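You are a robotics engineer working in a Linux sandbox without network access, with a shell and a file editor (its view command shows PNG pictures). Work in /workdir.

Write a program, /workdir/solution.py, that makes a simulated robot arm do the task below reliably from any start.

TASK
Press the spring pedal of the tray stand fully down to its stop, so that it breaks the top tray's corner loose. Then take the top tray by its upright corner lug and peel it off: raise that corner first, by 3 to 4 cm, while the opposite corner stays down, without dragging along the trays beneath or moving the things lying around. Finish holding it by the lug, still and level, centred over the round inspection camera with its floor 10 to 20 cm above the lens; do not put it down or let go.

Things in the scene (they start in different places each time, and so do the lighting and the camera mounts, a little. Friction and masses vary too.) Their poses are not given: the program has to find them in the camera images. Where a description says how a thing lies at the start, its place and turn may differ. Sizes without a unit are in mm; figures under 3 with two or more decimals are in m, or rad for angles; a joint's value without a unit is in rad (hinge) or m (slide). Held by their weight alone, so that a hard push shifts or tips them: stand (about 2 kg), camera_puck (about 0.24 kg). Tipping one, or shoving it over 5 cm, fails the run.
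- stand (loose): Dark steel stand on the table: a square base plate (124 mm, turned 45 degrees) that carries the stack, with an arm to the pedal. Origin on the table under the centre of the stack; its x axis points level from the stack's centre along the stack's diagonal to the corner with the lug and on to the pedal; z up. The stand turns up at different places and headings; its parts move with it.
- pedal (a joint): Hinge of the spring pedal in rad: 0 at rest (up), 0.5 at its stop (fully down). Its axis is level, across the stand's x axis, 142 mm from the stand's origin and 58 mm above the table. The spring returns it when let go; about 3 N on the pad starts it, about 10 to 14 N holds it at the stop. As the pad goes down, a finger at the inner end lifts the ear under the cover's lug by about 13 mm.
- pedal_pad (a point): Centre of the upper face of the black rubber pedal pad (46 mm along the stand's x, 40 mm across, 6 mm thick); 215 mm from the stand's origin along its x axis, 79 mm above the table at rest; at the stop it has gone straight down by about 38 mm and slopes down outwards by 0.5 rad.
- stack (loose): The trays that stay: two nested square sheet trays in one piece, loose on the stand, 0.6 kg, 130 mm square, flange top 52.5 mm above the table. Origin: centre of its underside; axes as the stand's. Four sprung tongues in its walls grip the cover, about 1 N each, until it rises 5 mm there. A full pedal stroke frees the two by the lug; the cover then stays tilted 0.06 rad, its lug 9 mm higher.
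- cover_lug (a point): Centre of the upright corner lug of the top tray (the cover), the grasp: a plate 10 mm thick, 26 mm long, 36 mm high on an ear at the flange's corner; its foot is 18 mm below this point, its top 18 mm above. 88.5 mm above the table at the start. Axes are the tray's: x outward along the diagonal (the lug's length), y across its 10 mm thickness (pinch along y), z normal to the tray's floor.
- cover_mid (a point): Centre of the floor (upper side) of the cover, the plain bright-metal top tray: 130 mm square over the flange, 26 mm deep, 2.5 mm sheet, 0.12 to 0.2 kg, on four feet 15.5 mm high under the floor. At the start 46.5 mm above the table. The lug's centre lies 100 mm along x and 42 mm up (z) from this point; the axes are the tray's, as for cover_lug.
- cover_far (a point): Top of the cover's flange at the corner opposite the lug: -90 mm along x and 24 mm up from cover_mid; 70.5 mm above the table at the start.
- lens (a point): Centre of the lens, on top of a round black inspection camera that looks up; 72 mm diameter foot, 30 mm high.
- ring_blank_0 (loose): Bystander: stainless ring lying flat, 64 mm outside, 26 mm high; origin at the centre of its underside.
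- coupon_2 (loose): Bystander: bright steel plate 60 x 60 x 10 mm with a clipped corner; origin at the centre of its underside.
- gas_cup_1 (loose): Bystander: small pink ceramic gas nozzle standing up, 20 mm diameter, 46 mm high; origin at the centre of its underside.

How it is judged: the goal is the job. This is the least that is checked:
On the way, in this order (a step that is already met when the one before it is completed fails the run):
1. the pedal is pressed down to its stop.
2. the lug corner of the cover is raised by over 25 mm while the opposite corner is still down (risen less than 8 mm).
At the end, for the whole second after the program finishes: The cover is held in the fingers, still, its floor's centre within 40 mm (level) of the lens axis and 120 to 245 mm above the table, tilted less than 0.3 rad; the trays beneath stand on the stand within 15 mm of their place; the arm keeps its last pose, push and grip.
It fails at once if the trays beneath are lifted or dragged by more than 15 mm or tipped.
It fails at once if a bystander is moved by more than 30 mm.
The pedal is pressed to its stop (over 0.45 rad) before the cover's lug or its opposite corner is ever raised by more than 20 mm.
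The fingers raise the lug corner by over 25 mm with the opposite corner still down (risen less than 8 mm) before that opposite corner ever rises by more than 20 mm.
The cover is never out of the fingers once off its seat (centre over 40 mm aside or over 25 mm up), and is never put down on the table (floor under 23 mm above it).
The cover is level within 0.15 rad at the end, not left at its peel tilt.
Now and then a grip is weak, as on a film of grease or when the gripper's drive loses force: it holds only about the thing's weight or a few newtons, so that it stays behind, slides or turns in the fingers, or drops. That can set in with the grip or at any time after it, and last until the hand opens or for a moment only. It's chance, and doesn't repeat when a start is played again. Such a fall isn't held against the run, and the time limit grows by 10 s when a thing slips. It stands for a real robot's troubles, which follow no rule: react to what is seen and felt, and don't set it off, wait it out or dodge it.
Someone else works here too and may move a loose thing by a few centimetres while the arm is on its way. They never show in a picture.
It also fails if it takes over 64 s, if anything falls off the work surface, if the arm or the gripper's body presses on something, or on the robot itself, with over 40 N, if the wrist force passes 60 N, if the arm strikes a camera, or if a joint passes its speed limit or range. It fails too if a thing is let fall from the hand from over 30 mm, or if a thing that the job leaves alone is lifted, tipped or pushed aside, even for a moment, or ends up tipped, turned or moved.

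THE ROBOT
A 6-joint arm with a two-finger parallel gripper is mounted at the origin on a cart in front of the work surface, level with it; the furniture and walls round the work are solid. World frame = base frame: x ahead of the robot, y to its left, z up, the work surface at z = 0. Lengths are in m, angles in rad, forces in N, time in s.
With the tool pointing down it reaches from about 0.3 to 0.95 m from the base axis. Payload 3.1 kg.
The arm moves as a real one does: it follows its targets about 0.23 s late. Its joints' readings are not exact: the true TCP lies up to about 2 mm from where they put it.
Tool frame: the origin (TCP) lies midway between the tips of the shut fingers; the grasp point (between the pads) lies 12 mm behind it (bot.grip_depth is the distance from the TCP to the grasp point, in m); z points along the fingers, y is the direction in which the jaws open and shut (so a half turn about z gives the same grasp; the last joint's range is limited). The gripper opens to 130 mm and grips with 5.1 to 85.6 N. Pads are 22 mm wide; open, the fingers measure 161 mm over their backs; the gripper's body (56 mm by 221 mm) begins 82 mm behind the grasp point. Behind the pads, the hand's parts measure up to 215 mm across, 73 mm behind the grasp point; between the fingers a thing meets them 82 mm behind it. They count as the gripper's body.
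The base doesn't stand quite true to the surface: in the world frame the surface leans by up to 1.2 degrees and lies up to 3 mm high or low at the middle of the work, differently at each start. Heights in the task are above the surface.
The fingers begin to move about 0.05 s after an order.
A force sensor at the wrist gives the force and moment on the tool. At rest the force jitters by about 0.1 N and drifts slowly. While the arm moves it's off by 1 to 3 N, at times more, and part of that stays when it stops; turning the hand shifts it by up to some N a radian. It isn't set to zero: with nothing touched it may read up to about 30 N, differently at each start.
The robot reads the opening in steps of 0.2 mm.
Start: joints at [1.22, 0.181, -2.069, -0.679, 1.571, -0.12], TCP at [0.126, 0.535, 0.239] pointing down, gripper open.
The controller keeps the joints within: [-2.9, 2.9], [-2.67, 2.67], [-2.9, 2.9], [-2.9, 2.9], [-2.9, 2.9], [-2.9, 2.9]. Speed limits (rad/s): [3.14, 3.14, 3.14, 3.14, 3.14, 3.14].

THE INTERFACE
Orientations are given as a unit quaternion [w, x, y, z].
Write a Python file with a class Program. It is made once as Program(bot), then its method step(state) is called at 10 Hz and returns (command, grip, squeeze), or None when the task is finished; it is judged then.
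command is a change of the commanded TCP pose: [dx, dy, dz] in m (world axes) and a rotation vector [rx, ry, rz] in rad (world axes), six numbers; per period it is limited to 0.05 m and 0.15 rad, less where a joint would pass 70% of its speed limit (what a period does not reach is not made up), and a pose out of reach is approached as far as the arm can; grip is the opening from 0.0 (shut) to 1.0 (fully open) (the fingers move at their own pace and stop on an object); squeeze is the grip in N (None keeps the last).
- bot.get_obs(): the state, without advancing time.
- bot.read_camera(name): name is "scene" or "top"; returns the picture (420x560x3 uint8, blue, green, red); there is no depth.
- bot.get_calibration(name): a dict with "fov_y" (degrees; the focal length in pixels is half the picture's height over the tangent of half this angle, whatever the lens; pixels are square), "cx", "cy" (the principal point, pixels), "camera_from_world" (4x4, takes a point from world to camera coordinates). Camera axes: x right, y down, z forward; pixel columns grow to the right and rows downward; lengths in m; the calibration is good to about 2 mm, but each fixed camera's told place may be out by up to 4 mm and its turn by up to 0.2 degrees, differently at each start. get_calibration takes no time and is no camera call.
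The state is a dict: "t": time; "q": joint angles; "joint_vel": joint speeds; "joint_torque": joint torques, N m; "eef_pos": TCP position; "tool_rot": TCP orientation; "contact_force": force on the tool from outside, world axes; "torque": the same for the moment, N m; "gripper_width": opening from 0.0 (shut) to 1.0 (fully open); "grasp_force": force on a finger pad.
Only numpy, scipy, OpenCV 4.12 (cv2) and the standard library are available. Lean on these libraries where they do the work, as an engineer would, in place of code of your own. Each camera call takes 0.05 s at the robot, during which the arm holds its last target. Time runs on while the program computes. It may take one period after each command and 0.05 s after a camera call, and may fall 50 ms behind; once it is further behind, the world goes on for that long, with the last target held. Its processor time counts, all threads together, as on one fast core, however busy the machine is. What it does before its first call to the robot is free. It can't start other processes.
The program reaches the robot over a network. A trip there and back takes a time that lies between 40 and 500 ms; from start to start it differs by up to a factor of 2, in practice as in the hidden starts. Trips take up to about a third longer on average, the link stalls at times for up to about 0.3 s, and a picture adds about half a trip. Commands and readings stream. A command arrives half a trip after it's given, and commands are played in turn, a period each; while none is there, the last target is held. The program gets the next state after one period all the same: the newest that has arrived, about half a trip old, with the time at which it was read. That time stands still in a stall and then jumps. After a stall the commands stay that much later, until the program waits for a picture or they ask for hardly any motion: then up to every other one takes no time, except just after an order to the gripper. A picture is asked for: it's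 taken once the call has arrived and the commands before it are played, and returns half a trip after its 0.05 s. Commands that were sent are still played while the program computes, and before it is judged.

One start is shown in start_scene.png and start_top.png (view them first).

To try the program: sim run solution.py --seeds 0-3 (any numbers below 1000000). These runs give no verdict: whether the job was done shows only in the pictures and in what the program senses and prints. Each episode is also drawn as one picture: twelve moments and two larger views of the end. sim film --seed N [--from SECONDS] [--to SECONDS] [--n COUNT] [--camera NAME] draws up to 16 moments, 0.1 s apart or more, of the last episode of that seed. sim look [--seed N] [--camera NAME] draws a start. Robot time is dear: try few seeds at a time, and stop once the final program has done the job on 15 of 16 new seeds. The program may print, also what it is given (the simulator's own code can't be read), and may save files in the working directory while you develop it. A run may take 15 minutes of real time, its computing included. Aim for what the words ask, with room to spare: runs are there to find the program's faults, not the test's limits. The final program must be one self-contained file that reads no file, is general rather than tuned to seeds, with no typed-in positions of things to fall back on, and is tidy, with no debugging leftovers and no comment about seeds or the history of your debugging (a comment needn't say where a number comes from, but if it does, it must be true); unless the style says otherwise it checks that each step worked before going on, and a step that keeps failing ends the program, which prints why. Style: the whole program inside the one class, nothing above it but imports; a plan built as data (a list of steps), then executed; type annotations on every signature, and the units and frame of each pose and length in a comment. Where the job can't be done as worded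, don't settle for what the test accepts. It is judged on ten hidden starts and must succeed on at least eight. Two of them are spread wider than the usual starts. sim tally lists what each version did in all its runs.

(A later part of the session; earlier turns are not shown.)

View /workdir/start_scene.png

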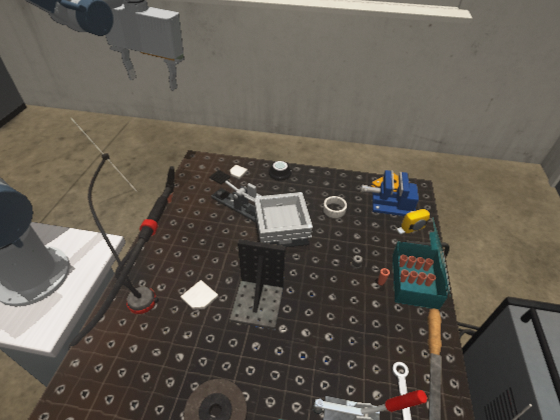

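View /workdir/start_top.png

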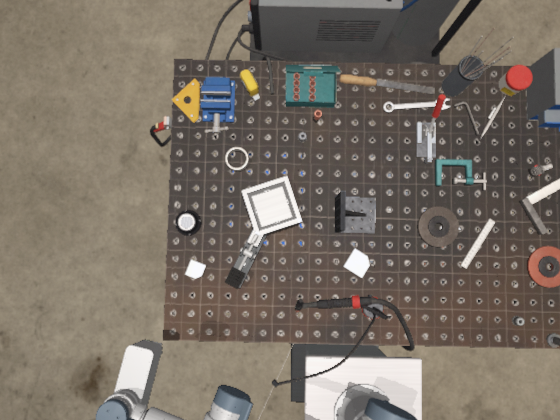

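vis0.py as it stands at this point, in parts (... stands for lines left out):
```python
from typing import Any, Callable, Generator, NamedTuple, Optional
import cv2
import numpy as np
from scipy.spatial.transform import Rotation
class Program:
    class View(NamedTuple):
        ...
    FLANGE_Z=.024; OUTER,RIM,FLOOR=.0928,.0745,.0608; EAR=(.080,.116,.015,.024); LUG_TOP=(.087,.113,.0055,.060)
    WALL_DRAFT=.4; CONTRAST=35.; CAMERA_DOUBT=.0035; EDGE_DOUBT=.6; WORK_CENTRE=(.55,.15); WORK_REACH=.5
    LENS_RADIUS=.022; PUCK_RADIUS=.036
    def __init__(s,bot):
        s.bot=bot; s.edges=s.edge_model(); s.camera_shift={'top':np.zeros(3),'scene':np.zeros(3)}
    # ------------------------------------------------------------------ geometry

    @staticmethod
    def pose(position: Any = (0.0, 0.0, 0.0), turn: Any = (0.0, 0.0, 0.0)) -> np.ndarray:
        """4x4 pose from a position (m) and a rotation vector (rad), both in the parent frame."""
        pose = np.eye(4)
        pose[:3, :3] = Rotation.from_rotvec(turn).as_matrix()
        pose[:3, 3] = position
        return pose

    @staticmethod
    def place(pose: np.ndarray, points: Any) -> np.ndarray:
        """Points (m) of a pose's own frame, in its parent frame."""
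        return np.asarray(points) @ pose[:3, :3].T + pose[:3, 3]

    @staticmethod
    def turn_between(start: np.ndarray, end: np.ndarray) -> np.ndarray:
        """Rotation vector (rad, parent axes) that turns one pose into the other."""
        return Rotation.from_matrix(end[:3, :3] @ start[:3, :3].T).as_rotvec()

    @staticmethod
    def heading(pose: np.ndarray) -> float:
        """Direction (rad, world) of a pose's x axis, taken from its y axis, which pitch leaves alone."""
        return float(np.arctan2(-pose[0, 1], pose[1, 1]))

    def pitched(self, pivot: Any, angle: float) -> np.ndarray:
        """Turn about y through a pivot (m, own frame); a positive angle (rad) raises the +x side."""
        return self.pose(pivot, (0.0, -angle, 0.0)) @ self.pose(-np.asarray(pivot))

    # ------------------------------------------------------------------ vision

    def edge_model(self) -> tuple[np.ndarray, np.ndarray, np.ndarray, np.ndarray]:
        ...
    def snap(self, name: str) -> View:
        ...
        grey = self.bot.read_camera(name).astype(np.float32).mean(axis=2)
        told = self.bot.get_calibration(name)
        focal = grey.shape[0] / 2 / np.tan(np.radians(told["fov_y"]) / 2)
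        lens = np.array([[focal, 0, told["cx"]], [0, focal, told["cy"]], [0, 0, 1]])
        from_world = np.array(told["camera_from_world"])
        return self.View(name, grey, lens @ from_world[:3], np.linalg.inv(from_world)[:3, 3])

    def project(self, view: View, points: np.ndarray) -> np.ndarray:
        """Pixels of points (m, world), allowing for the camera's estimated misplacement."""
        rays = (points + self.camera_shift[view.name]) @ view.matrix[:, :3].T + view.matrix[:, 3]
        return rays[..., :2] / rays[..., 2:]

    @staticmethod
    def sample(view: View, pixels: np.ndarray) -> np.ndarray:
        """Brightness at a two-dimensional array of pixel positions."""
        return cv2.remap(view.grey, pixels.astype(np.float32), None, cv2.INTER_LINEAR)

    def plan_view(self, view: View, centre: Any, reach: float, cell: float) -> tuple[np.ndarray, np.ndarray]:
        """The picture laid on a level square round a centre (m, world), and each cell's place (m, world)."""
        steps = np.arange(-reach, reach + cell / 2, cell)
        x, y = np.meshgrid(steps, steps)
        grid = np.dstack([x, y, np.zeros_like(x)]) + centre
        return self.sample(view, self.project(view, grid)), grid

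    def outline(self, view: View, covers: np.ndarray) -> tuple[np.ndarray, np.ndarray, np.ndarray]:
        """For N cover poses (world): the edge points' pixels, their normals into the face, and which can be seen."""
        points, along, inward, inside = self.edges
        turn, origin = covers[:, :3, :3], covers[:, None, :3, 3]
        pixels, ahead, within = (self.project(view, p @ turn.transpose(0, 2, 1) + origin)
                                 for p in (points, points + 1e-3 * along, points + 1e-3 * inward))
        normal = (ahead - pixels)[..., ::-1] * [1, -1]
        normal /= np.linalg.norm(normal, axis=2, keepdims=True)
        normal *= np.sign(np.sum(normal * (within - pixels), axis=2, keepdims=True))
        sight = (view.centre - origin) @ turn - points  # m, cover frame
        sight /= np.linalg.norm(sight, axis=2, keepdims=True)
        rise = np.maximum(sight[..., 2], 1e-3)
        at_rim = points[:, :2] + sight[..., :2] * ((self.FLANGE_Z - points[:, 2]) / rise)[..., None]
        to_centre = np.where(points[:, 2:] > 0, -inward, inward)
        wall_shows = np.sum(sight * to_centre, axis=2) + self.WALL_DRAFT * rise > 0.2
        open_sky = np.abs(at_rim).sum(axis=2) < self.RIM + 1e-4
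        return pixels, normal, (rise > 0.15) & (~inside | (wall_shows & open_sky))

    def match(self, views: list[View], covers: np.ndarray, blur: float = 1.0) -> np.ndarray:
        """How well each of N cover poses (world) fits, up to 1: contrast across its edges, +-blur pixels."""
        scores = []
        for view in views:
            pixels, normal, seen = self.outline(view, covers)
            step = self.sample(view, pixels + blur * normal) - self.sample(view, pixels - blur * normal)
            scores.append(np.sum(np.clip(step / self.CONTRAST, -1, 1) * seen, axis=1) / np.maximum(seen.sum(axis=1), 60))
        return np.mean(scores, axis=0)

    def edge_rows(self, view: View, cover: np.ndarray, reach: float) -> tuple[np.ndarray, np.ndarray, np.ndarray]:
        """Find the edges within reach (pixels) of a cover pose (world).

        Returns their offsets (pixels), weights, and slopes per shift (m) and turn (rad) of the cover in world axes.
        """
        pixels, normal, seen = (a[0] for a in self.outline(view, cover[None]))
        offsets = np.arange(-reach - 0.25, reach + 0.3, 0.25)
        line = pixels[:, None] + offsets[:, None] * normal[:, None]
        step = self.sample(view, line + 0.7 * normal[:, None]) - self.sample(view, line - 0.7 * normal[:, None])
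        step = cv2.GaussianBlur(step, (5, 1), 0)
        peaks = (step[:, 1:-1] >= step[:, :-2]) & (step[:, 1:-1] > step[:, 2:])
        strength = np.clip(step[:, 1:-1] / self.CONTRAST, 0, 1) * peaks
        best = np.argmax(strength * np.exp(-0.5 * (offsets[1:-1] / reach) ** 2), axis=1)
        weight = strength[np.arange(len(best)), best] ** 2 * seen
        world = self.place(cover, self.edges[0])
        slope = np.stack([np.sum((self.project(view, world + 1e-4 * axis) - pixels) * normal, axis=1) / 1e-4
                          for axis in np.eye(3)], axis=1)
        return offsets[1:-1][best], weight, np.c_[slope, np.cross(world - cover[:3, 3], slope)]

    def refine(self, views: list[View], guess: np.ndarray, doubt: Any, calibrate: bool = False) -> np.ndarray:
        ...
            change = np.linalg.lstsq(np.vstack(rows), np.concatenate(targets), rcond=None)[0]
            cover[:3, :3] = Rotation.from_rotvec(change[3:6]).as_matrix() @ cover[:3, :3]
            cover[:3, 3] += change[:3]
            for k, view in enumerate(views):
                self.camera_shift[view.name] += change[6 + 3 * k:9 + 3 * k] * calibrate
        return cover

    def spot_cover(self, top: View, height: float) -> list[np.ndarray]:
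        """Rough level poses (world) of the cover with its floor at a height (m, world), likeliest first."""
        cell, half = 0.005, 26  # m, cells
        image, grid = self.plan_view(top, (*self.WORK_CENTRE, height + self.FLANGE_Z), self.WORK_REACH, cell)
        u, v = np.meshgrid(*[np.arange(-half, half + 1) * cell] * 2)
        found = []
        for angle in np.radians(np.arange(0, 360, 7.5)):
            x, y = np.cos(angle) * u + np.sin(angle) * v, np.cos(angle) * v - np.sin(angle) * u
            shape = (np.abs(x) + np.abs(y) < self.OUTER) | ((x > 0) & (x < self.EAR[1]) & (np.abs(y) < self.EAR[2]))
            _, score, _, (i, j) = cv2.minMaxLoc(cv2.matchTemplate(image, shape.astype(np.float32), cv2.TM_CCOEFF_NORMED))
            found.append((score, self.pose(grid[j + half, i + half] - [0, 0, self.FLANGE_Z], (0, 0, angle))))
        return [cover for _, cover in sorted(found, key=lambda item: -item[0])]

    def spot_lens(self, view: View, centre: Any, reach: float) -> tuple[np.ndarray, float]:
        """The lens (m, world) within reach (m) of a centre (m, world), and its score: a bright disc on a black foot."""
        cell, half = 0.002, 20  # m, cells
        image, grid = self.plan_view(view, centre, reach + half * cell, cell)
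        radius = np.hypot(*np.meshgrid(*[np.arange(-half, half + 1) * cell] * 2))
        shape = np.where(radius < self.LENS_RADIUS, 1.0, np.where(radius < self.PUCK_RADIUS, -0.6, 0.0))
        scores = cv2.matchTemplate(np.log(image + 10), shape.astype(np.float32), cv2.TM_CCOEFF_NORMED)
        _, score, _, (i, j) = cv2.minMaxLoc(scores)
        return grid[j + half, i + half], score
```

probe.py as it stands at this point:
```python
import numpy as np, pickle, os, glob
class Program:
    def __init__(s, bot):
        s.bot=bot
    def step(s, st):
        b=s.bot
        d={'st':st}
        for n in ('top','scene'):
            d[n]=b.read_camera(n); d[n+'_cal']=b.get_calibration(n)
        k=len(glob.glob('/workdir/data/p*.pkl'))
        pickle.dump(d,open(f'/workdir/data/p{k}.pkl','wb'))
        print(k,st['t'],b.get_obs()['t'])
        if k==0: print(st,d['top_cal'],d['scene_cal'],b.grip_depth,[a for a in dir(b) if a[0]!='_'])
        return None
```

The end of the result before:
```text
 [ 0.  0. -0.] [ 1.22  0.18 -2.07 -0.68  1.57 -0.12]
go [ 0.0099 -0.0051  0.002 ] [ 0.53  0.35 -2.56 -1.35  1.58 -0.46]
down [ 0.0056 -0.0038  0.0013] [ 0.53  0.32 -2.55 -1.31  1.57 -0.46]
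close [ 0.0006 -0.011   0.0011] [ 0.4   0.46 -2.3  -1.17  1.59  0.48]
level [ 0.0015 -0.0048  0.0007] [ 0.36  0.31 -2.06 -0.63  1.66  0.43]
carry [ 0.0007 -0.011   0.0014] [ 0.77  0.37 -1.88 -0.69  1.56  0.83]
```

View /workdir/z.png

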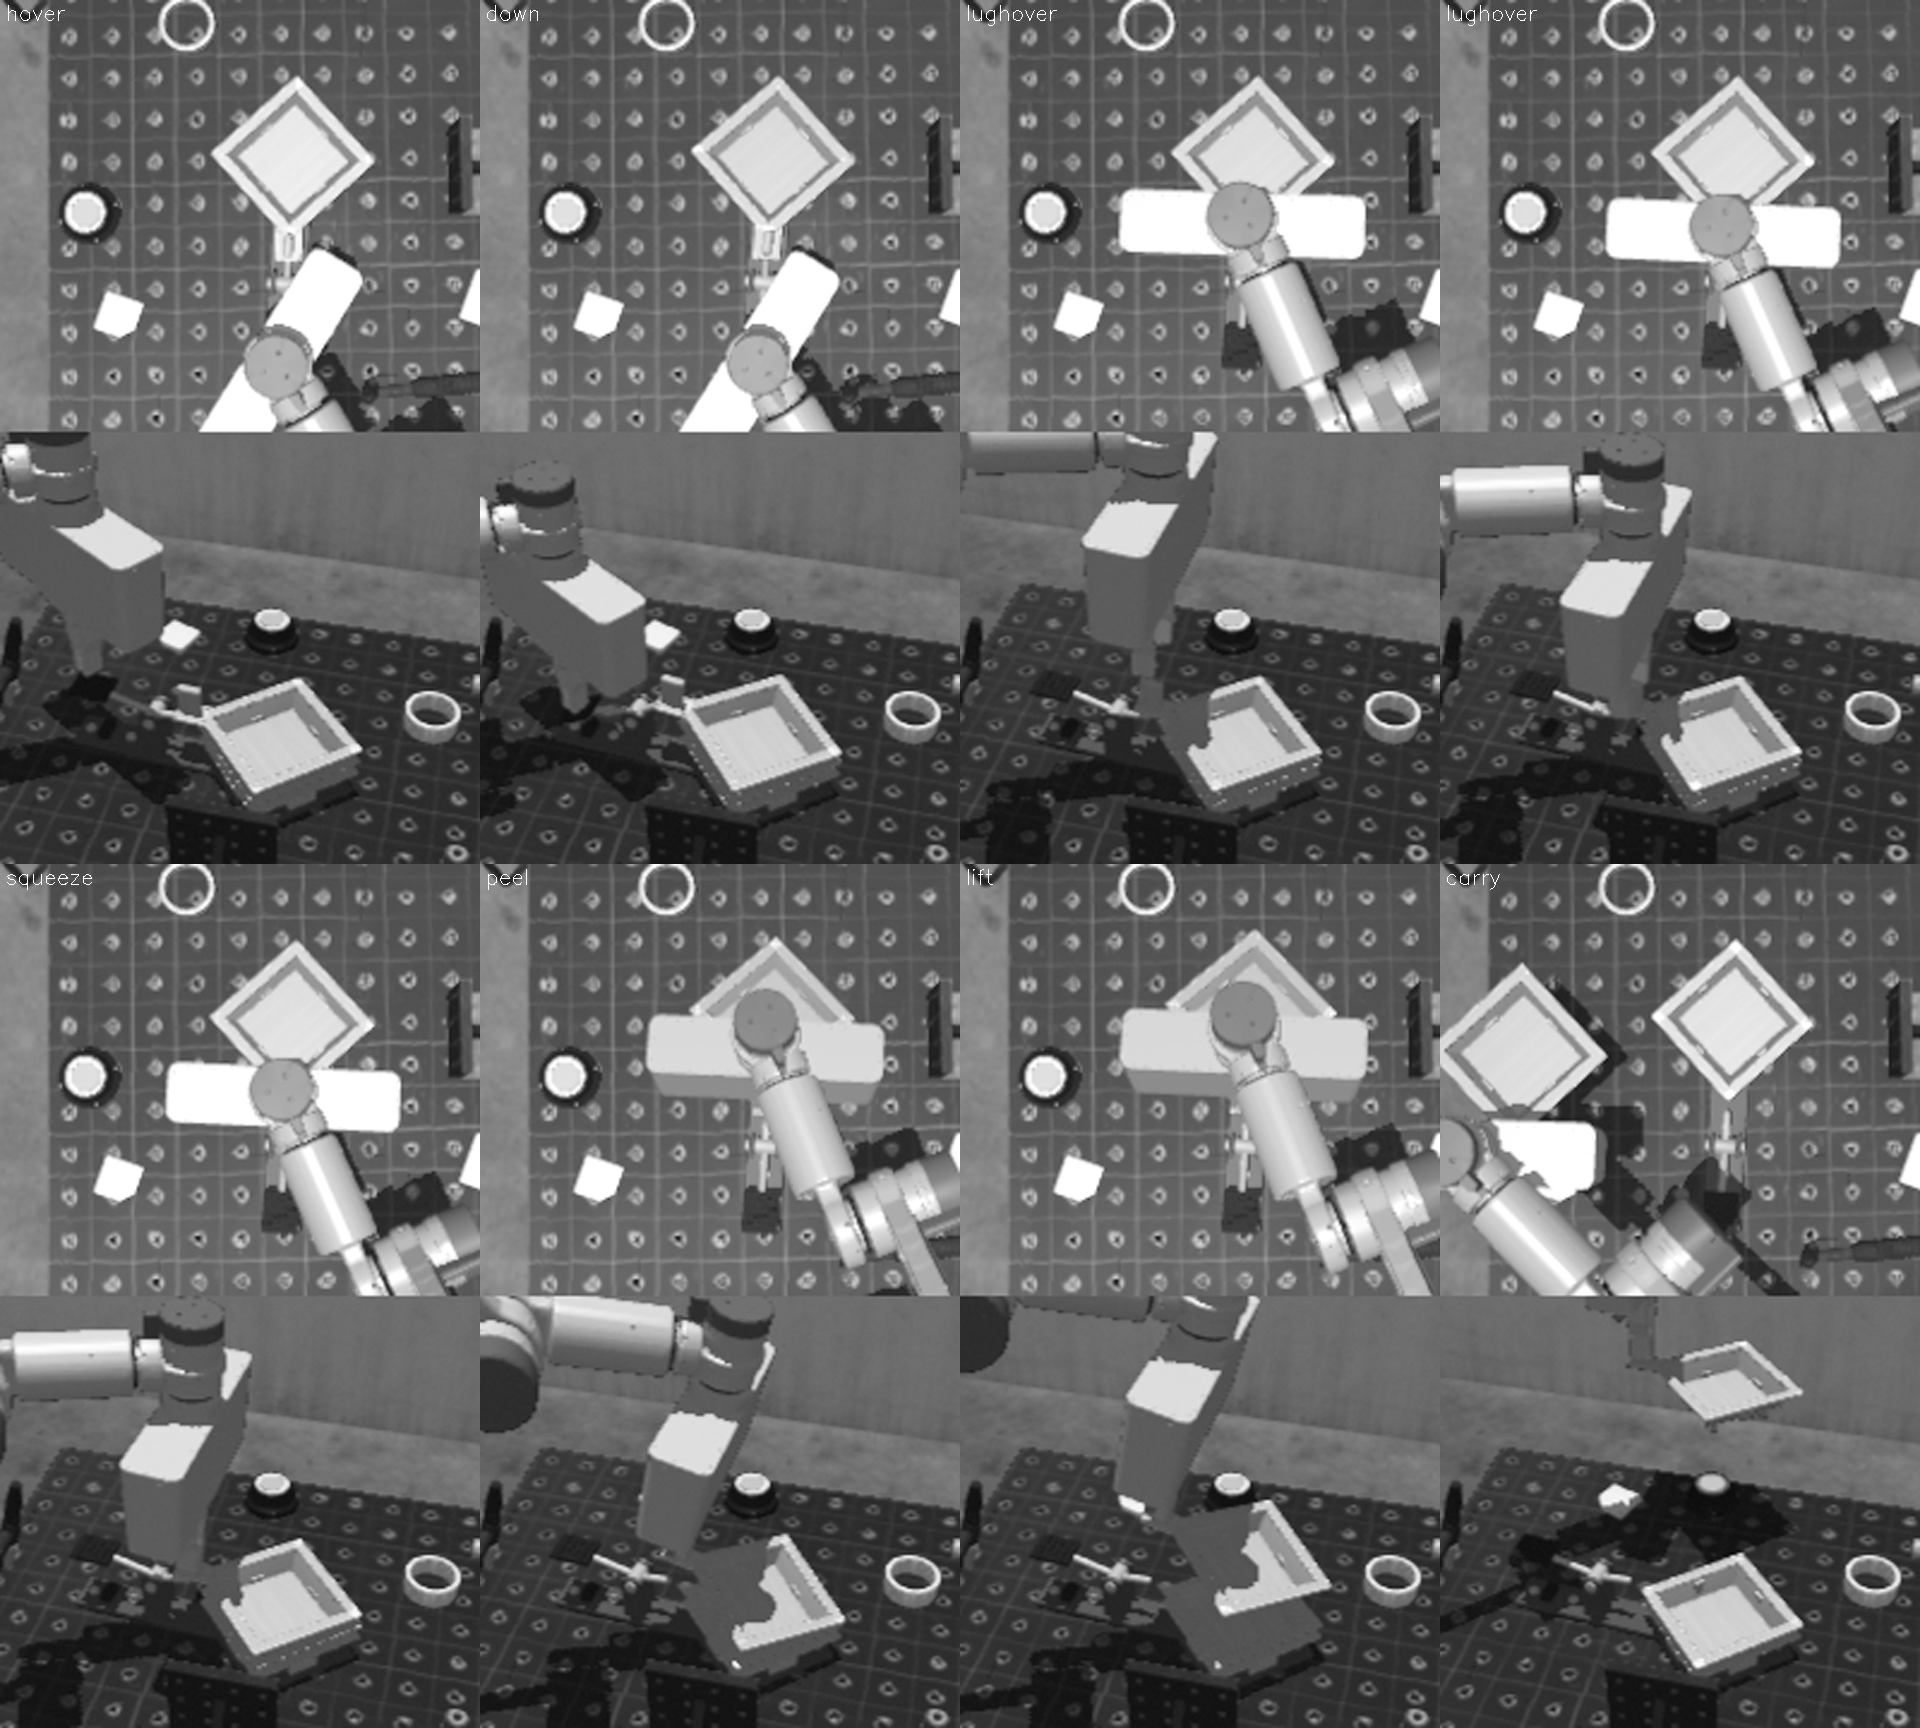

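```bash
cd /workdir; cat > solution.py <<'E'
from typing import Any, Callable, Generator, NamedTuple, Optional

import cv2
import numpy as np
from scipy.spatial.transform import Rotation


class Program:
    """Press the stand's pedal, peel the cover off by its lug and hold it over the inspection camera.

    Units: m, rad, N, s. Poses are 4x4 matrices. Frames:
      world  the robot's base, z up;
      cover  origin at the centre of the cover's floor, x towards the lug, z out of the floor;
      seat   the cover frame as it lies nested on the stack (it moves with the stand);
      tool   origin at the TCP, z along the fingers, y across the jaws.
    """

    # An action yields one TCP target (world) per period and returns None, or the reason it failed.
    Action = Generator[np.ndarray, None, Optional[str]]

    class Step(NamedTuple):
        name: str
        action: Callable[[], Generator]
        on_success: Optional[str]  # next step; None ends the job
        on_failure: str
        tries: int

    class View(NamedTuple):
        name: str
        grey: np.ndarray
        clear: np.ndarray  # 1 at pixels that the hand does not cover
        matrix: np.ndarray  # 3x4, world (m) to pixels
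        centre: np.ndarray  # m, world

    PERIOD = 0.1  # s
    UP = np.array([0.0, 0.0, 1.0])  # world

    # The cover (m, cover frame).
    FLANGE_Z = 0.024
    OUTER, RIM, FLOOR = 0.0928, 0.0745, 0.0608  # half diagonals of the flange's two edges and of the floor
    WALL_DRAFT = 0.4  # run over rise
    EAR = (0.080, 0.116, 0.015, 0.024)  # x from, x to, half width, z
    LUG_TOP = (0.087, 0.113, 0.0055, 0.060)  # likewise
    LUG = np.array([0.100, 0.0, 0.042])
    FAR_CORNER = np.array([-0.090, 0.0, 0.024])
    HEEL = np.array([-0.055, 0.0, -0.012])  # the far foot, on which the cover pivots
    LUG_WIDTHS = (0.007, 0.013)  # m, jaw openings that mean the lug is between the pads

    # The stand and the inspection camera.
    SEAT_HEIGHT, TABLE_HEIGHT, LENS_HEIGHT = 0.0465, 0.018, 0.030  # m above the table: cover's floor (twice), lens
    NESTING = 0.018  # m from the cover down to the next tray
    PAD = np.array([0.215, 0.0, 0.0325])  # m, seat frame, pedal at rest
    LOOSE_PITCH = 0.06  # rad, the cover after a full pedal stroke
    LENS_RADIUS, PUCK_RADIUS = 0.022, 0.036  # m: bright top, black foot

    # The hand.
    OPENING = 0.130  # m
    HAND_BOXES = ((0.030, 0.113, 0.090, 0.200), (0.042, 0.042, 0.200, 0.320))  # m, tool: half x, half y, z from, z to
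    APPROACH_GAP = 0.045  # m between the jaws on the way to the lug
    LIGHT_GRIP, FIRM_GRIP = 5.1, 80.0  # N

    # Vision.
    WORK_CENTRE, WORK_REACH = (0.55, 0.15), 0.5  # m, world: centre and half side of the area searched
    CONTRAST = 35.0  # grey levels across a clear edge
    EDGE_DOUBT = 0.6  # pixels
    CAMERA_DOUBT = 0.0035  # m
    SEEN = 0.4  # least match for the cover to count as seen
    LENS_SEEN = {"top": 0.72, "scene": 0.58}  # least score for the lens

    # The job.
    TRAVEL_HEIGHT = 0.21  # m, world: the TCP's height between places
    PRESS_YAW = np.radians(60)  # the hand's turn from the stand's axis: its wide body clears the lug and the clutter
    PEEL_RISE = 0.035  # m, lug above its seated height
    TRIAL_LIFT = 0.018  # m straight up after the peel
    SHOW_HEIGHT = 0.14  # m, cover's floor above the lens
    BUMP = 12.0  # N that end a move which should touch nothing

    def __init__(self, bot: Any) -> None:
        self.bot = bot
        self.edges = self.edge_model()
        self.camera_shift = {"top": np.zeros(3), "scene": np.zeros(3)}  # m, world
        self.state: dict = {}
        self.target = np.eye(4)  # TCP as commanded, world
        self.home = np.eye(4)  # TCP at the start, world
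        self.seat = np.eye(4)  # world
        self.cover = np.eye(4)  # as last seen, world
        self.held = np.eye(4)  # cover in the tool frame
        self.lens = np.zeros(3)  # m, world
        self.gap, self.squeeze = self.OPENING, self.LIGHT_GRIP  # m, N
        self.peeled = False
        self.job: Optional[Generator] = None
        self.plan = [
            self.Step("survey", self.survey, "reach pedal", "survey", 3),
            self.Step("reach pedal", self.reach_pedal, "press pedal", "reach pedal", 4),
            self.Step("press pedal", self.press_pedal, "check cover loose", "reach pedal", 3),
            self.Step("check cover loose", self.check_loose, "grasp lug", "reach pedal", 3),
            self.Step("grasp lug", self.grasp_lug, "peel", "let go", 4),
            self.Step("peel", self.peel, "try lift", "lay back", 4),
            self.Step("try lift", self.try_lift, "lift", "lay back", 4),
            self.Step("lift", self.lift, "carry", "lay back", 3),
            self.Step("carry", self.carry, None, "lay back", 3),
            # Recovery from a missed grasp, a slip or a drop.
            self.Step("lay back", self.lay_back, "let go", "let go", 4),
            self.Step("let go", self.let_go, "reach lug", "find cover", 5),
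            self.Step("find cover", self.find_cover, "reach lug", "find cover", 2),
            self.Step("reach lug", self.reach_lug, "grasp lug", "find cover", 3),
        ]

    # ------------------------------------------------------------------ execution

    def step(self, state: dict) -> Optional[tuple[np.ndarray, float, float]]:
        """One control period: the change of the TCP target (m, rad, world), the opening and the squeeze (N)."""
        self.state = state
        if self.job is None:
            self.target, self.home = self.tcp(), self.tcp()
            self.job = self.execute()
        target = next(self.job, None)
        if target is None:
            return None
        command = np.r_[target[:3, 3] - self.target[:3, 3], self.turn_between(self.target, target)]
        self.target = target.copy()
        return command, self.gap / self.OPENING, self.squeeze

    def execute(self) -> Action:
        """Work through the plan until it is done or a step has used up its tries."""
        steps = {step.name: step for step in self.plan}
        failures = dict.fromkeys(steps, 0)
        name = self.plan[0].name
        while name is not None:
            step = steps[name]
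            reason = yield from step.action()
            if reason is None:
                name = step.on_success
                continue
            failures[name] += 1
            print(f"{self.state['t']:.1f} s: '{name}' failed: {reason}")
            if failures[name] >= step.tries:
                print(f"Giving up: '{name}' failed {step.tries} times.")
                return reason
            name = step.on_failure
        print(f"{self.state['t']:.1f} s: the cover is held over the lens.")
        return None

    # ------------------------------------------------------------------ steps

    def survey(self) -> Action:
        """Find the seated cover and the lens, and bring the two cameras into agreement."""
        yield self.target
        views = self.look()
        for shift in self.camera_shift.values():
            shift[:] = 0.0
        rough = self.spot_cover(views[0], self.SEAT_HEIGHT)[0]
        rough = self.refine(views[:1], rough, [1, 1, 1e-4, 1e-3, 1e-3, 1])
        self.seat = self.refine(views, rough, [1, 1, 0.004, 0.012, 0.012, 1], calibrate=True)
        self.cover = self.seat.copy()
        if self.match(views, self.seat[None])[0] < self.SEEN:
            return "the cover is not to be seen"
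        lens_level = self.seat[2, 3] - self.SEAT_HEIGHT + self.LENS_HEIGHT
        self.lens, score = self.spot_lens(views[0], (*self.WORK_CENTRE, lens_level), self.WORK_REACH)
        return None if score > self.LENS_SEEN["scene"] else "the lens is not to be seen"

    def reach_pedal(self) -> Action:
        """Bring the shut fingers just over the pad, and see that the stand is still there."""
        self.gap, self.squeeze = 0.0, 40.0
        yield from self.travel(self.over_pad(0.035))
        yield from self.settle(0.015)
        aimed = self.place(self.seat, self.PAD)
        if not self.sight_resting_cover():
            return "the cover is not to be seen"
        moved = np.linalg.norm(self.place(self.seat, self.PAD) - aimed)
        return f"the stand has moved by {moved * 1e3:.0f} mm" if moved > 0.008 else None

    def press_pedal(self) -> Action:
        """Push the pad down until the force shows its stop, then let it up."""
        reason = yield from self.push_to_stop()
        yield from self.move(self.over_pad(0.0), 0.08)
        yield from self.move(self.over_pad(0.07), 0.2)
        return reason

    def push_to_stop(self) -> Action:
        """The downward stroke. The first touch also corrects the heights that the cameras give."""
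        yield from self.move(self.over_pad(0.014), 0.08)
        rest = self.force()[2]
        free = touch = None  # m, world: TCP heights just before and after the first touch
        for depth in [*np.arange(0.012, -0.0181, -0.002), *[-0.018] * 6]:
            yield self.over_pad(depth)
            push = self.force()[2] - rest
            if push > 2 * self.BUMP:
                return "something other than the pedal is in the way"
            if push < 1.8:
                free, touch = self.tcp()[2, 3], None
            elif touch is None:
                touch = self.tcp()[2, 3]
        if free is None or touch is None:
            return "the pad was not felt"
        self.correct_height(np.clip((free + touch) / 2 - self.place(self.seat, self.PAD)[2], -0.008, 0.008))

        depth = -0.027  # m from the pad's rest height: a little short of the stop
        yield from self.move(self.over_pad(depth), 0.03)
        yield from self.settle(0.005)
        at_stop = min(self.force()[2] - rest + 6.0, 20.0)  # N: more than the spring alone can give
        stamp = self.state["t"]
        while self.force()[2] - rest < at_stop:
            if depth < -0.048:
                return "the pedal's stop was not felt"
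            if self.state["t"] > stamp:  # creep on only while the readings are fresh
                stamp, depth = self.state["t"], depth - 0.0003
            yield self.over_pad(depth)
        yield from self.hold(0.3)
        return None

    def check_loose(self) -> Action:
        """Go over the lug and see that the stroke has left the cover tilted."""
        self.cover = self.seat @ self.pitched(self.HEEL, self.LOOSE_PITCH)
        reason = yield from self.reach_lug()
        if reason is None and self.pitch(self.seat, self.cover) < self.LOOSE_PITCH / 2:
            return "the cover's corner has not come loose"
        return reason

    def reach_lug(self) -> Action:
        """Bring the open jaws over the lug, following the cover if it has been moved."""
        self.gap, self.squeeze = self.APPROACH_GAP, 20.0
        for _ in range(3):
            aimed = self.place(self.cover, self.LUG)
            yield from self.travel(self.at_lug(self.cover, 0.055))
            yield from self.settle()
            if not self.sight_resting_cover():
                return "the cover is not to be seen"
            if np.linalg.norm(self.place(self.cover, self.LUG) - aimed) < 0.008:
                return None
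        return "the cover does not stay in one place"

    def grasp_lug(self) -> Action:
        """Go down round the lug, centre the jaws on it with a light grip, then grip firmly."""
        rest = self.force()
        reason = yield from self.move(self.at_lug(self.cover), 0.06, watch=lambda: self.bumped(rest))
        if reason:
            return reason
        yield from self.settle()
        rest = self.force()
        self.gap, self.squeeze = 0.0, self.LIGHT_GRIP
        for _ in range(20):
            yield self.target
            if self.state["grasp_force"] > 2.0 or self.width() < self.LUG_WIDTHS[0]:
                break
        yield from self.hold(0.2)
        for _ in range(5):
            across = self.target[:3, 1]
            side = (self.force() - rest) @ across
            if abs(side) < 2.0:
                break
            yield self.pose(0.0015 * np.sign(side) * across) @ self.target
            yield from self.hold(0.7)
        self.squeeze = self.FIRM_GRIP
        yield from self.hold(0.6)
        self.cover[:3, 3] += self.target[:3, 3] - self.at_lug(self.cover)[:3, 3]
        self.held = np.linalg.inv(self.target) @ self.cover
        return self.lost_grip()

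    def peel(self) -> Action:
        """Turn the cover about its far foot until the lug corner is up, and see that it has followed."""
        if self.peeled and not self.on_seat(self.cover):
            return None  # picked up where it fell: there is nothing to peel it from
        seated_lug, seated_far = self.place(self.seat, [self.LUG, self.FAR_CORNER])[:, 2]
        angles = np.linspace(0.0, 0.3, 61)
        rises = [self.place(self.cover @ self.pitched(self.HEEL, a), self.LUG)[2] - seated_lug for a in angles]
        angle = np.interp(self.PEEL_RISE, rises, angles)
        start, rest = self.cover.copy(), self.force()
        for share in self.ramp(2.0):
            yield self.hand_for(start @ self.pitched(self.HEEL, share * angle))
            reason = self.lost_grip() or self.bumped(rest)
            if reason:
                return reason
        reason = yield from self.check_held(0.06)
        if reason:
            return reason
        lug, far = self.place(self.cover, [self.LUG, self.FAR_CORNER])[:, 2]
        if lug - seated_lug < 0.029 or far - seated_far > 0.006:
            return f"the lug corner rose by {(lug - seated_lug) * 1e3:.0f} mm, the far one by {(far - seated_far) * 1e3:.0f} mm"
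        self.peeled = True
        return None

    def try_lift(self) -> Action:
        """Lift a little, and see that the far corner comes too."""
        rest = self.force()
        reason = yield from self.move(self.pose(self.TRIAL_LIFT * self.UP) @ self.target, 0.04,
                                      watch=lambda: self.lost_grip() or self.bumped(rest))
        return reason or (yield from self.check_held(0.05))

    def lift(self) -> Action:
        """Rise clear of the stack and bring the cover level."""
        yield from self.move(self.pose(0.035 * self.UP) @ self.target, 0.1)
        level = self.pose((*self.cover[:2, 3], self.lens[2] + self.SHOW_HEIGHT), self.heading(self.cover) * self.UP)
        reason = yield from self.move(self.hand_for(level), 0.12, 0.5, watch=self.lost_grip)
        return reason or (yield from self.check_held(0.45))

    def carry(self) -> Action:
        """Bring the cover over the lens, and correct until the cameras show it centred and level."""
        for _ in range(4):
            goal = self.pose(self.lens + self.SHOW_HEIGHT * self.UP, self.heading(self.cover) * self.UP)
            moment = np.array(self.state["torque"])
            turns = np.linalg.norm(self.turn_between(self.cover, goal)) > 0.04  # which shifts the moment anyway
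            yield from self.move(self.hand_for(goal), 0.18, 0.5,
                                 watch=lambda: self.lost_grip() or (None if turns else self.load_shifted(moment)))
            moment = None
            reason = yield from self.check_held(0.45)
            if reason:
                return reason
            miss = np.linalg.norm(self.cover[:3, 3] - self.lens - self.SHOW_HEIGHT * self.UP)
            if miss < 0.012 and self.tilt(self.cover) < 0.05:
                return None
        return "the cover does not come to rest over the lens"

    def lay_back(self) -> Action:
        """Lay a cover that has turned in the fingers back on its seat, far corner first, to grasp it anew."""
        yield from self.settle()
        if self.lost_grip():
            return self.lost_grip()
        pitch = self.pitch(self.pose(turn=self.heading(self.cover) * self.UP), self.cover)
        pinch = self.place(np.linalg.inv(self.cover) @ self.target, (0.0, 0.0, -self.bot.grip_depth))  # m, cover frame

        def hand_at(angle: float, hand_pitch: float) -> np.ndarray:
            """TCP pose (world) with the cover leaning on the stack at a pitch (rad) and the hand at its own."""
            hand = self.at_lug(self.seat @ self.pitched(self.HEEL, hand_pitch))
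            hand[:3, 3] = self.place(self.leaning(angle), pinch) + self.bot.grip_depth * hand[:3, 2]
            return hand

        hand_pitch = float(np.arcsin(self.target[:3, 2] @ self.seat[:3, 0]))
        first = hand_at(pitch, hand_pitch)
        if np.linalg.norm(first[:2, 3] - self.target[:2, 3]) > 0.015:
            above = self.pose(0.04 * self.UP) @ first
            yield from self.move(self.pose(max(above[2, 3] - self.target[2, 3], 0.0) * self.UP) @ self.target, 0.1)
            yield from self.move(above, 0.12, 0.6, watch=self.lost_grip)
            yield from self.settle()
        rest = self.force()
        reason = yield from self.move(first, 0.05, watch=lambda: self.lost_grip() or self.bumped(rest))
        self.squeeze = self.LIGHT_GRIP  # lets the lug swivel between the pads
        for share in self.ramp(1.0 + 3.0 * abs(pitch)):
            reason = reason or self.lost_grip() or self.bumped(rest)
            if reason:
                return reason
            yield hand_at(pitch + share * (self.LOOSE_PITCH - pitch), hand_pitch + share * (self.LOOSE_PITCH - hand_pitch))
        yield from self.settle()
        self.cover = self.leaning(self.LOOSE_PITCH)
        return None

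    def let_go(self) -> Action:
        """Open, back off the lug, and see where the cover lies."""
        self.gap, self.squeeze = self.APPROACH_GAP, 20.0
        yield from self.hold(0.4)
        yield from self.move(self.target @ self.pose((0.0, 0.0, -0.055)), 0.12)
        yield from self.settle()
        if not self.on_seat(self.cover):
            self.cover = self.seat.copy()
        seen = self.sight_resting_cover()
        return None if seen and self.on_seat(self.cover) else "the cover is not on its seat"

    def find_cover(self) -> Action:
        """Take the arm out of the pictures and search the table for the cover."""
        yield from self.travel(self.home)
        views = self.look()
        table = self.seat[2, 3] - self.SEAT_HEIGHT
        guesses = []
        for height in (self.TABLE_HEIGHT, self.SEAT_HEIGHT + self.NESTING):
            for spot in self.spot_cover(views[0], table + height, 2)[:24]:
                guesses += [spot @ self.pose((0, 0, dz), (roll, pitch, 0)) for dz in (-0.012, 0, 0.012)
                            for roll in np.arange(-0.45, 0.5, 0.15) for pitch in np.arange(-0.45, 0.5, 0.15)]
        cover, score = self.best_fit(views, guesses, 30)
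        corners = [self.refine(views, cover @ self.pose(turn=k * np.pi / 2 * self.UP), [0.005] * 3 + [0.05] * 3)
                   for k in range(4)]
        self.cover = corners[np.argmax(self.match(views, np.array(corners)))]
        if score < 1.5 * self.SEEN or self.tilt(self.cover) > 0.7:
            return "the cover is not lying anywhere with its lug up"
        return None

    # ------------------------------------------------------------------ checks

    def width(self) -> float:
        """Opening of the jaws (m)."""
        return self.state["gripper_width"] * self.OPENING

    def force(self) -> np.ndarray:
        """Wrist force (N, world), with its unknown offset."""
        return np.array(self.state["contact_force"])

    def lost_grip(self) -> Optional[str]:
        """A reason if the lug is not between the pads."""
        low, high = self.LUG_WIDTHS
        return None if low < self.width() < high else f"the jaws are {self.width() * 1e3:.1f} mm apart, not on the lug"

    def bumped(self, rest: np.ndarray) -> Optional[str]:
        """A reason if the force is far from its reading at rest (N, world)."""
        push = np.linalg.norm(self.force() - rest)
        return f"the hand met {push:.0f} N" if push > self.BUMP else None

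    def load_shifted(self, rest: np.ndarray) -> Optional[str]:
        """A reason if the moment about the jaws' axis has left its reading at rest (N m, world)."""
        change = abs((self.state["torque"] - rest) @ self.target[:3, 1])
        return "the load has shifted" if change > 0.09 else None

    def check_held(self, allowed_turn: float) -> Action:
        """Stop and see how the cover sits in the hand; it may have turned there by allowed_turn (rad)."""
        yield from self.settle()
        views = self.look()
        if self.lost_grip():
            return self.lost_grip()
        hand = self.tcp()
        expected = hand @ self.held
        guesses = [expected @ self.pose((dx, 0, dz)) @ self.pitched(self.LUG, angle)
                   for angle in np.arange(-0.3, 1.5, 0.05) for dx in (-0.006, 0, 0.006) for dz in (0, -0.006, -0.012)]
        cover, score = self.best_fit(views, guesses, 5, expected)
        self.sight_lens(views)
        if score < self.SEEN:
            level = self.pose(expected[:3, 3], self.heading(expected) * self.UP)
            level[:3, 3] += self.place(expected, self.LUG) - self.place(level, self.LUG)
            self.cover = level @ self.pitched(self.LUG, 1.2)
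            return "the cover is not to be seen in the hand, so it must be hanging down"
        self.cover, self.held = cover, np.linalg.inv(hand) @ cover
        turned = self.pitch(self.at_lug(np.eye(4), like=self.held[:3, :3].T), np.eye(4)) * 0 + self.pitch(expected, cover)
        return f"the cover has turned by {turned:.2f} rad in the fingers" if abs(turned) > allowed_turn else None

    def on_seat(self, cover: np.ndarray) -> bool:
        """Whether a cover pose (world) is nested on the stack, with its lug over the pedal's finger."""
        return bool(np.linalg.norm(self.place(cover, self.LUG) - self.place(self.seat, self.LUG)) < 0.02
                    and np.linalg.norm(cover[:3, 3] - self.seat[:3, 3]) < 0.012)

    def sight_resting_cover(self) -> bool:
        """Find the cover near where it was, with the hand still and free; a seated cover takes the seat along."""
        views = self.look()
        self.target = self.tcp()
        steps = np.arange(-0.054, 0.055, 0.006)
        guesses = [self.pose((dx, dy, 0)) @ turned for dx in steps for dy in steps
                   for turned in [self.cover @ self.pose(turn=yaw * self.UP) for yaw in (-0.2, -0.1, 0, 0.1, 0.2)]]
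        cover, score = self.best_fit(views, guesses, 5, self.cover)
        self.sight_lens(views)
        if score < self.SEEN:
            return False
        if not self.peeled and abs(cover[2, 3] - self.seat[2, 3]) < 0.01:
            self.seat = self.seat @ self.pose(turn=(self.heading(cover) - self.heading(self.seat)) * self.UP)
            self.seat[:2, 3] = cover[:2, 3]
        self.cover = cover
        return True

    def sight_lens(self, views: list[View]) -> None:
        """Follow the inspection camera in the first view that shows it well."""
        for view in views:
            lens, score = self.spot_lens(view, self.lens, 0.06)
            if score > self.LENS_SEEN[view.name]:
                self.lens = lens
                return

    def correct_height(self, error: float) -> None:
        """Things are higher than the cameras said by error (m, world)."""
        self.seat[2, 3] += error
        self.lens[2] += error
        for shift in self.camera_shift.values():
            shift[2] -= error

    # ------------------------------------------------------------------ motion

    def tcp(self) -> np.ndarray:
        """Measured TCP pose (world)."""
        return self.pose(self.state["eef_pos"], Rotation.from_quat(np.roll(self.state["tool_rot"], -1)).as_rotvec())

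    def pointing_down(self, frame: np.ndarray) -> np.ndarray:
        """TCP pose (world) along a frame's -z with the jaws across its y, whichever way round is nearer."""
        options = [frame @ self.pose(turn=np.pi * axis) for axis in np.eye(3)[:2]]
        return max(options, key=lambda option: option[:3, 1] @ self.facing)

    def over_pad(self, height: float) -> np.ndarray:
        """TCP pose (world) at a height (m) above the pedal pad's resting place."""
        position = self.place(self.seat, self.PAD) + height * self.UP
        return self.pointing_down(self.pose(position, (self.heading(self.seat) + self.PRESS_YAW) * self.UP))

    def at_lug(self, cover: np.ndarray, height: float = 0.0) -> np.ndarray:
        """TCP pose (world) with the pads a height (m, along the cover's z) above the lug's centre."""
        return self.pointing_down(cover @ self.pose(self.LUG + (height - self.bot.grip_depth) * self.UP))

    def hand_for(self, cover: np.ndarray) -> np.ndarray:
        """TCP pose (world) that puts the held cover at a pose (world)."""
        return cover @ np.linalg.inv(self.held)

    def leaning(self, pitch: float) -> np.ndarray:
        """Cover pose (world) at a pitch (rad) on the stack: on its far foot, or if steep on its far corner."""
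        cover = self.seat @ self.pitched(self.HEEL, pitch)
        corner = self.place(self.seat, self.FAR_CORNER + [0.003, 0.0, 0.002 - self.NESTING])  # on the flange beneath
        cover[:3, 3] += np.interp(pitch, [0.3, 0.6], [0.0, 1.0]) * (corner - self.place(cover, self.FAR_CORNER))
        return cover

    def ramp(self, duration: float) -> np.ndarray:
        """Shares of a smooth move from 0 to 1, one per period of a duration (s)."""
        count = int(np.ceil(duration / self.PERIOD))
        return 0.5 - 0.5 * np.cos(np.pi * np.arange(1, count + 1) / count)

    def move(self, goal: np.ndarray, speed: float, spin: float = 0.8,
             watch: Callable[[], Optional[str]] = lambda: None) -> Action:
        """Straight to a TCP pose (world) at a top speed (m/s) and spin (rad/s), unless watch gives a reason to stop."""
        start = self.target.copy()
        shift, turn = goal[:3, 3] - start[:3, 3], self.turn_between(start, goal)
        for share in self.ramp(np.pi / 2 * max(np.linalg.norm(shift) / speed, np.linalg.norm(turn) / spin, 0.05)):
            target = self.pose(turn=share * turn) @ start
            target[:3, 3] = start[:3, 3] + share * shift
            yield target
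            reason = watch()
            if reason:
                return reason
        return None

    def travel(self, goal: np.ndarray) -> Action:
        """Go to a TCP pose (world): up, across and down, unless it is close by."""
        if np.linalg.norm(goal[:2, 3] - self.target[:2, 3]) > 0.06:
            for end, speed in ((self.target, 0.25), (goal, 0.35)):
                yield from self.move(self.pose(max(self.TRAVEL_HEIGHT - end[2, 3], 0.0) * self.UP) @ end, speed, 1.3)
        return (yield from self.move(goal, 0.22))

    def hold(self, duration: float) -> Action:
        """Keep the target for a duration (s)."""
        for _ in range(round(duration / self.PERIOD)):
            yield self.target

    def settle(self, tolerance: float = 0.003) -> Action:
        """Wait until the readings show the arm at rest within a tolerance (m) of its target."""
        yield from self.hold(0.3)
        for _ in range(20):
            near = np.linalg.norm(self.tcp()[:3, 3] - self.target[:3, 3]) < tolerance
            if near and np.max(np.abs(self.state["joint_vel"])) < 0.015:
                break
            yield self.target

E
python - <<'E'
s=open('solution.py').read()
v=open('vision.txt').read()
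v=v.replace('''    def pitched(self''','''    @staticmethod
    def pitch(base: np.ndarray, pose: np.ndarray) -> float:
        """Angle (rad) by which a pose's x axis is raised from that of a base pose in the same frame."""
        return float(np.arctan2(pose[:3, 0] @ base[:3, 2], pose[:3, 0] @ base[:3, 0]))

    @staticmethod
    def tilt(pose: np.ndarray) -> float:
        """Angle (rad) between a pose's z axis and the world's."""
        return float(np.arccos(np.clip(pose[2, 2], -1.0, 1.0)))

    def pitched(self''')
a=v.index('    def snap(');b=v.index('    def project(')
v=v[:a]+'''    def look(self) -> list[View]:
        """Take the top and the scene picture, and mark where the hand covers them."""
        pictures = {name: self.bot.read_camera(name) for name in self.camera_shift}
        self.state = self.bot.get_obs()
        views = []
        for name, picture in pictures.items():
            grey = picture.astype(np.float32).mean(axis=2)
            told = self.bot.get_calibration(name)
            focal = grey.shape[0] / 2 / np.tan(np.radians(told["fov_y"]) / 2)  # pixels
            optics = np.array([[focal, 0, told["cx"]], [0, focal, told["cy"]], [0, 0, 1]])
            from_world = np.array(told["camera_from_world"])
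            view = self.View(name, grey, np.ones_like(grey), optics @ from_world[:3], np.linalg.inv(from_world)[:3, 3])
            for half_x, half_y, *ends in self.HAND_BOXES:
                box = [(x, y, -z) for x in (-half_x, half_x) for y in (-half_y, half_y) for z in ends]
                corners = self.project(view, self.place(self.tcp(), box))
                cv2.fillConvexPoly(view.clear, cv2.convexHull(corners.round().astype(np.int32)), 0.0)
            views.append(view)
        return views

'''+v[b:]
v=v.replace('''    def sample(view: View, pixels: np.ndarray) -> np.ndarray:
        """Brightness at a two-dimensional array of pixel positions."""
        return cv2.remap(view.grey,''','''    def sample(image: np.ndarray, pixels: np.ndarray) -> np.ndarray:
        """An image's values at a two-dimensional array of pixel positions."""
        return cv2.remap(image,''').replace('self.sample(view,','self.sample(view.grey,')
v=v.replace('''        return pixels, normal, (rise > 0.15) & (~inside | (wall_shows & open_sky))''','''        uncovered = self.sample(view.clear, pixels) > 0.5
        return pixels, normal, uncovered & (rise > 0.15) & (~inside | (wall_shows & open_sky))''')
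a=v.index('        scores = []\n');b=v.index('    def edge_rows')
v=v[:a]+'''        total = count = 0.0
        for view in views:
            pixels, normal, seen = self.outline(view, covers)
            step = self.sample(view.grey, pixels + blur * normal) - self.sample(view.grey, pixels - blur * normal)
            total = total + np.sum(np.clip(step / self.CONTRAST, -1, 1) * seen, axis=1)
            count = count + seen.sum(axis=1)
        return total / np.maximum(count, 80)

'''+v[b:]
a=v.index('    def spot_cover');b=v.index('    def spot_lens')
v=v[:a]+'''    def best_fit(self, views: list[View], guesses: list[np.ndarray], keep: int,
                 expected: Optional[np.ndarray] = None) -> tuple[np.ndarray, float]:
        """Refine the few best guesses (world) and the expected pose; return the best cover pose and its match."""
        starts = [guesses[i] for i in np.argsort(-self.match(views, np.array(guesses), 2.0))[:keep]]
        starts += [] if expected is None else [expected]
        fits = np.array([self.refine(views, start, [0.01] * 3 + [0.1] * 3) for start in starts])
        scores = self.match(views, fits)
        scores[np.linalg.norm(fits[:, :3, 3] - self.place(self.seat, -self.NESTING * self.UP), axis=1) < 0.008] = 0.0
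        return fits[np.argmax(scores)], float(scores.max())  # the line above rules out the look-alike tray beneath

    def spot_cover(self, top: View, height: float, places: int = 1) -> list[np.ndarray]:
        """Rough level poses (world) of the cover with its floor at a height (m, world), likeliest first.

        Each heading contributes its best few places.
        """
        cell, half = 0.005, 26  # m, cells
        image, grid = self.plan_view(top, (*self.WORK_CENTRE, height + self.FLANGE_Z), self.WORK_REACH, cell)
        u, v = np.meshgrid(*[np.arange(-half, half + 1) * cell] * 2)
        found = []
        for angle in np.radians(np.arange(0, 360, 7.5)):
            x, y = np.cos(angle) * u + np.sin(angle) * v, np.cos(angle) * v - np.sin(angle) * u
            shape = (np.abs(x) + np.abs(y) < self.OUTER) | ((x > 0) & (x < self.EAR[1]) & (np.abs(y) < self.EAR[2]))
            scores = cv2.matchTemplate(image, shape.astype(np.float32), cv2.TM_CCOEFF_NORMED)
            for _ in range(places):
                _, score, _, (i, j) = cv2.minMaxLoc(scores)
                found.append((score, self.pose(grid[j + half, i + half] - self.FLANGE_Z * self.UP, angle * self.UP)))
                cv2.circle(scores, (i, j), 8, -1.0, -1)
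        return [cover for _, cover in sorted(found, key=lambda item: -item[0])]

'''+v[b:]
s=s.replace("self.pitch(self.at_lug(np.eye(4), like=self.held[:3, :3].T), np.eye(4)) * 0 + ","").replace("            moment = None\n","").replace("@ self.facing","@ self.target[:3, 1]")
s=s.replace('''        guesses = [self.pose((dx, dy, 0)) @ turned for dx in steps for dy in steps
                   for turned in [self.cover @ self.pose(turn=yaw * self.UP) for yaw in (-0.2, -0.1, 0, 0.1, 0.2)]]
''','''        shifts = [self.pose((dx, dy, 0)) for dx in steps for dy in steps]
        turns = [self.cover @ self.pose(turn=yaw * self.UP) for yaw in (-0.2, -0.1, 0, 0.1, 0.2)]
        guesses = [shift @ turned for shift in shifts for turned in turns]
''')
open('solution.py','w').write(s+v)
E
cat > mkdev.py <<'E'
import sys
s=open('solution.py').read().replace('class Program:','class Base:')
s+='''

import pickle, glob, time
WEAK=%s
class Program(Base):
    def __init__(s,bot):
        super().__init__(bot); s.log=[]; s.shots=[]; s.tag=''; s.weak=None; s.ntag=0; s.out=[]
        s.plan=[p._replace(action=s.wrap(p)) for p in s.plan]
        s.file='/workdir/data/r%%03d.pkl'%%len(glob.glob('/workdir/data/r*.pkl')); print(s.file)
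    def wrap(s,p):
        def f():
            s.tag=p.name; s.ntag=0; s.out.append(f"{p.name}@{s.state['t']:.1f}")
            return (yield from p.action())
        return f
    def look(s):
        V=super().look(); s.shots.append(dict(tag=s.tag,t=s.state['t'],V=[(v.name,v.grey.astype(np.float16),v.clear.astype(bool),v.matrix,v.centre) for v in V],tcp=s.tcp(),shift={k:v.copy() for k,v in s.camera_shift.items()},seat=s.seat.copy(),held=s.held.copy(),cover=s.cover.copy(),lens=s.lens.copy())); return V
    def best_fit(s,V,g,k,e=None):
        c,sc=super().best_fit(V,g,k,e); s.shots[-1]['fit']=c
        d=(s.place(c,[s.LUG,s.FAR_CORNER])-s.place(s.seat,[s.LUG,s.FAR_CORNER]))[:,2]*1e3
        s.out.append(f"[m{sc:.2f} p{s.pitch(s.seat,c):.3f} lug{d[0]:.0f} far{d[1]:.0f}"+(f" d{np.linalg.norm((c-e)[:3,3])*1e3:.1f}]" if e is not None else ']')); return c,sc
    def spot_lens(s,v,c,r):
        l,sc=super().spot_lens(v,c,r); s.out.append(f"L{v.name[0]}{sc:.2f}/{np.linalg.norm(l-s.lens)*1e3:.0f}"); return l,sc
    def correct_height(s,e):
        s.out.append(f"dz{e*1e3:.1f}"); super().correct_height(e)
    def step(s,st):
        s.log.append((s.tag,st,s.target.copy(),s.gap)); r=super().step(st); s.ntag+=1
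        if r is not None and WEAK:
            if s.weak is None and s.tag==WEAK[0] and s.ntag>=WEAK[1]: s.weak=WEAK[2]
            if s.weak and s.gap>0: s.weak=0
            if s.weak:
                s.weak-=1; r=(r[0],WEAK[3],5.1)
        if r is None or (st['t']>62 and len(s.log)%%20==0):
            pickle.dump((s.log,s.shots),open(s.file,'wb'))
        if r is None: print(' '.join(s.out))
        return r
''' % (sys.argv[1] if len(sys.argv)>1 else 'None')
open('dev.py','w').write(s)
E
python mkdev.py; sim run dev.py --seeds 0-3
```

```text
seed 0: ran (34.5 s, 1.56 s of it while the program computed)
  peaks (forces smoothed over 0.04 s; joint_speed as a share of its limit): {'wrist_N': 19.44, 'joint_speed': 0.31}
  printed:
    /workdir/data/r000.pkl
    33.0 s: the cover is held over the lens.
    survey@0.0 Lt0.84/685 reach pedal@0.4 [m0.95 p-0.000 lug-0 far0 d0.1] Lt0.83/0 press pedal@3.9 dz-1.6 check cover loose@13.0 [m0.85 p0.050 lug8 far-1 d1.1] Lt0.83/0 grasp lug@16.1 peel@19.4 [m0.68 p0.250 lug36 far-10 d1.2] Lt0.83/0 try lift@22.1 [m0.65 p0.250 lug54 far7 d0.5] Lt0.83/0 lift@23.8 [m0.91 p0.004 lug124 far123 d0.9] Lt0.83/0 carry@26.2 [m0.84 p0.006 lug125 far124 d1.6] Lt0.31/57 Ls0.46/0 [m0.81 p0.003 lug124 far124 d0.2] Lt0.45/3 Ls0.74/8 [m0.85 p0.004 lug124 far124 d0.7] Lt0.37/48 Ls0.74/2 [m0.82 p-0.004 lug123 far124 d0.3] Lt0.37/64 Ls0.76/2
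seed 1: ran (29.77 s, 1.61 s of it while the program computed)
  peaks (forces smoothed over 0.04 s; joint_speed as a share of its limit): {'wrist_N': 19.63, 'joint_speed': 0.36}
  printed:
    /workdir/data/r000.pkl
    28.3 s: the cover is held over the lens.
    survey@0.0 Lt0.84/699 reach pedal@0.4 [m0.93 p0.003 lug0 far-0 d0.1] Lt0.84/0 press pedal@3.9 dz2.8 check cover loose@12.6 [m0.94 p0.067 lug10 far-3 d0.5] Lt0.55/4 Ls0.68/4 grasp lug@15.7 peel@19.2 [m0.93 p0.234 lug35 far-9 d3.8] Lt0.56/0 Ls0.42/59 try lift@22.0 [m0.91 p0.234 lug52 far9 d0.5] Lt0.54/0 Ls0.41/70 lift@23.6 [m0.92 p0.002 lug124 far123 d1.1] Lt0.51/3 Ls0.34/76 carry@26.0 [m0.93 p-0.006 lug124 far125 d2.3] Lt0.35/54 Ls0.72/0
seed 2: ran (32.86 s, 1.52 s of it while the program computed)
  peaks (forces smoothed over 0.04 s; joint_speed as a share of its limit): {'wrist_N': 20.18, 'joint_speed': 0.31}; upsets: ['camera_puck was moved 19 mm at 5.5 s']
  printed:
    /workdir/data/r000.pkl
    31.4 s: the cover is held over the lens.
    survey@0.0 Lt0.80/687 reach pedal@0.4 [m0.94 p-0.004 lug-0 far0 d0.2] Lt0.80/0 press pedal@4.1 dz1.3 check cover loose@13.1 [m0.86 p0.050 lug8 far-2 d1.2] Lt0.78/18 grasp lug@16.5 peel@20.1 [m0.74 p0.246 lug36 far-10 d1.8] Lt0.78/0 try lift@23.0 [m0.71 p0.252 lug55 far8 d0.3] Lt0.78/0 lift@24.6 [m0.88 p0.007 lug123 far122 d1.8] Lt0.78/0 carry@27.1 [m0.82 p0.012 lug125 far123 d1.6] Lt0.38/56 Ls0.68/4 [m0.82 p0.006 lug124 far123 d0.3] Lt0.38/67 Ls0.70/4
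seed 3: ran (31.66 s, 1.45 s of it while the program computed)
  peaks (forces smoothed over 0.04 s; joint_speed as a share of its limit): {'wrist_N': 21.53, 'joint_speed': 0.34}; upsets: ['camera_puck was moved 25 mm at 3.1 s']
  printed:
    /workdir/data/r000.pkl
    30.3 s: the cover is held over the lens.
    survey@0.0 Lt0.81/701 reach pedal@0.4 [m0.92 p-0.005 lug-0 far1 d0.2] Lt0.81/25 press pedal@4.1 dz1.0 check cover loose@13.3 [m0.83 p0.056 lug9 far-2 d2.4] Lt0.81/0 grasp lug@16.7 peel@20.3 [m0.72 p0.232 lug34 far-9 d1.5] Lt0.81/0 try lift@23.1 [m0.73 p0.230 lug53 far9 d0.4] Lt0.81/0 lift@24.7 [m0.83 p0.034 lug126 far120 d1.0] Lt0.81/0 carry@27.2 [m0.86 p0.025 lug125 far120 d1.9] Lt0.35/47 Ls0.56/0
seed 0 drawn, picture: /workdir/pics/film_13_0.png
seed 1 drawn, picture: /workdir/pics/film_13_1.png
seed 2 drawn, picture: /workdir/pics/film_13_2.png
seed 3 drawn, picture: /workdir/pics/film_13_3.png
4 run
```

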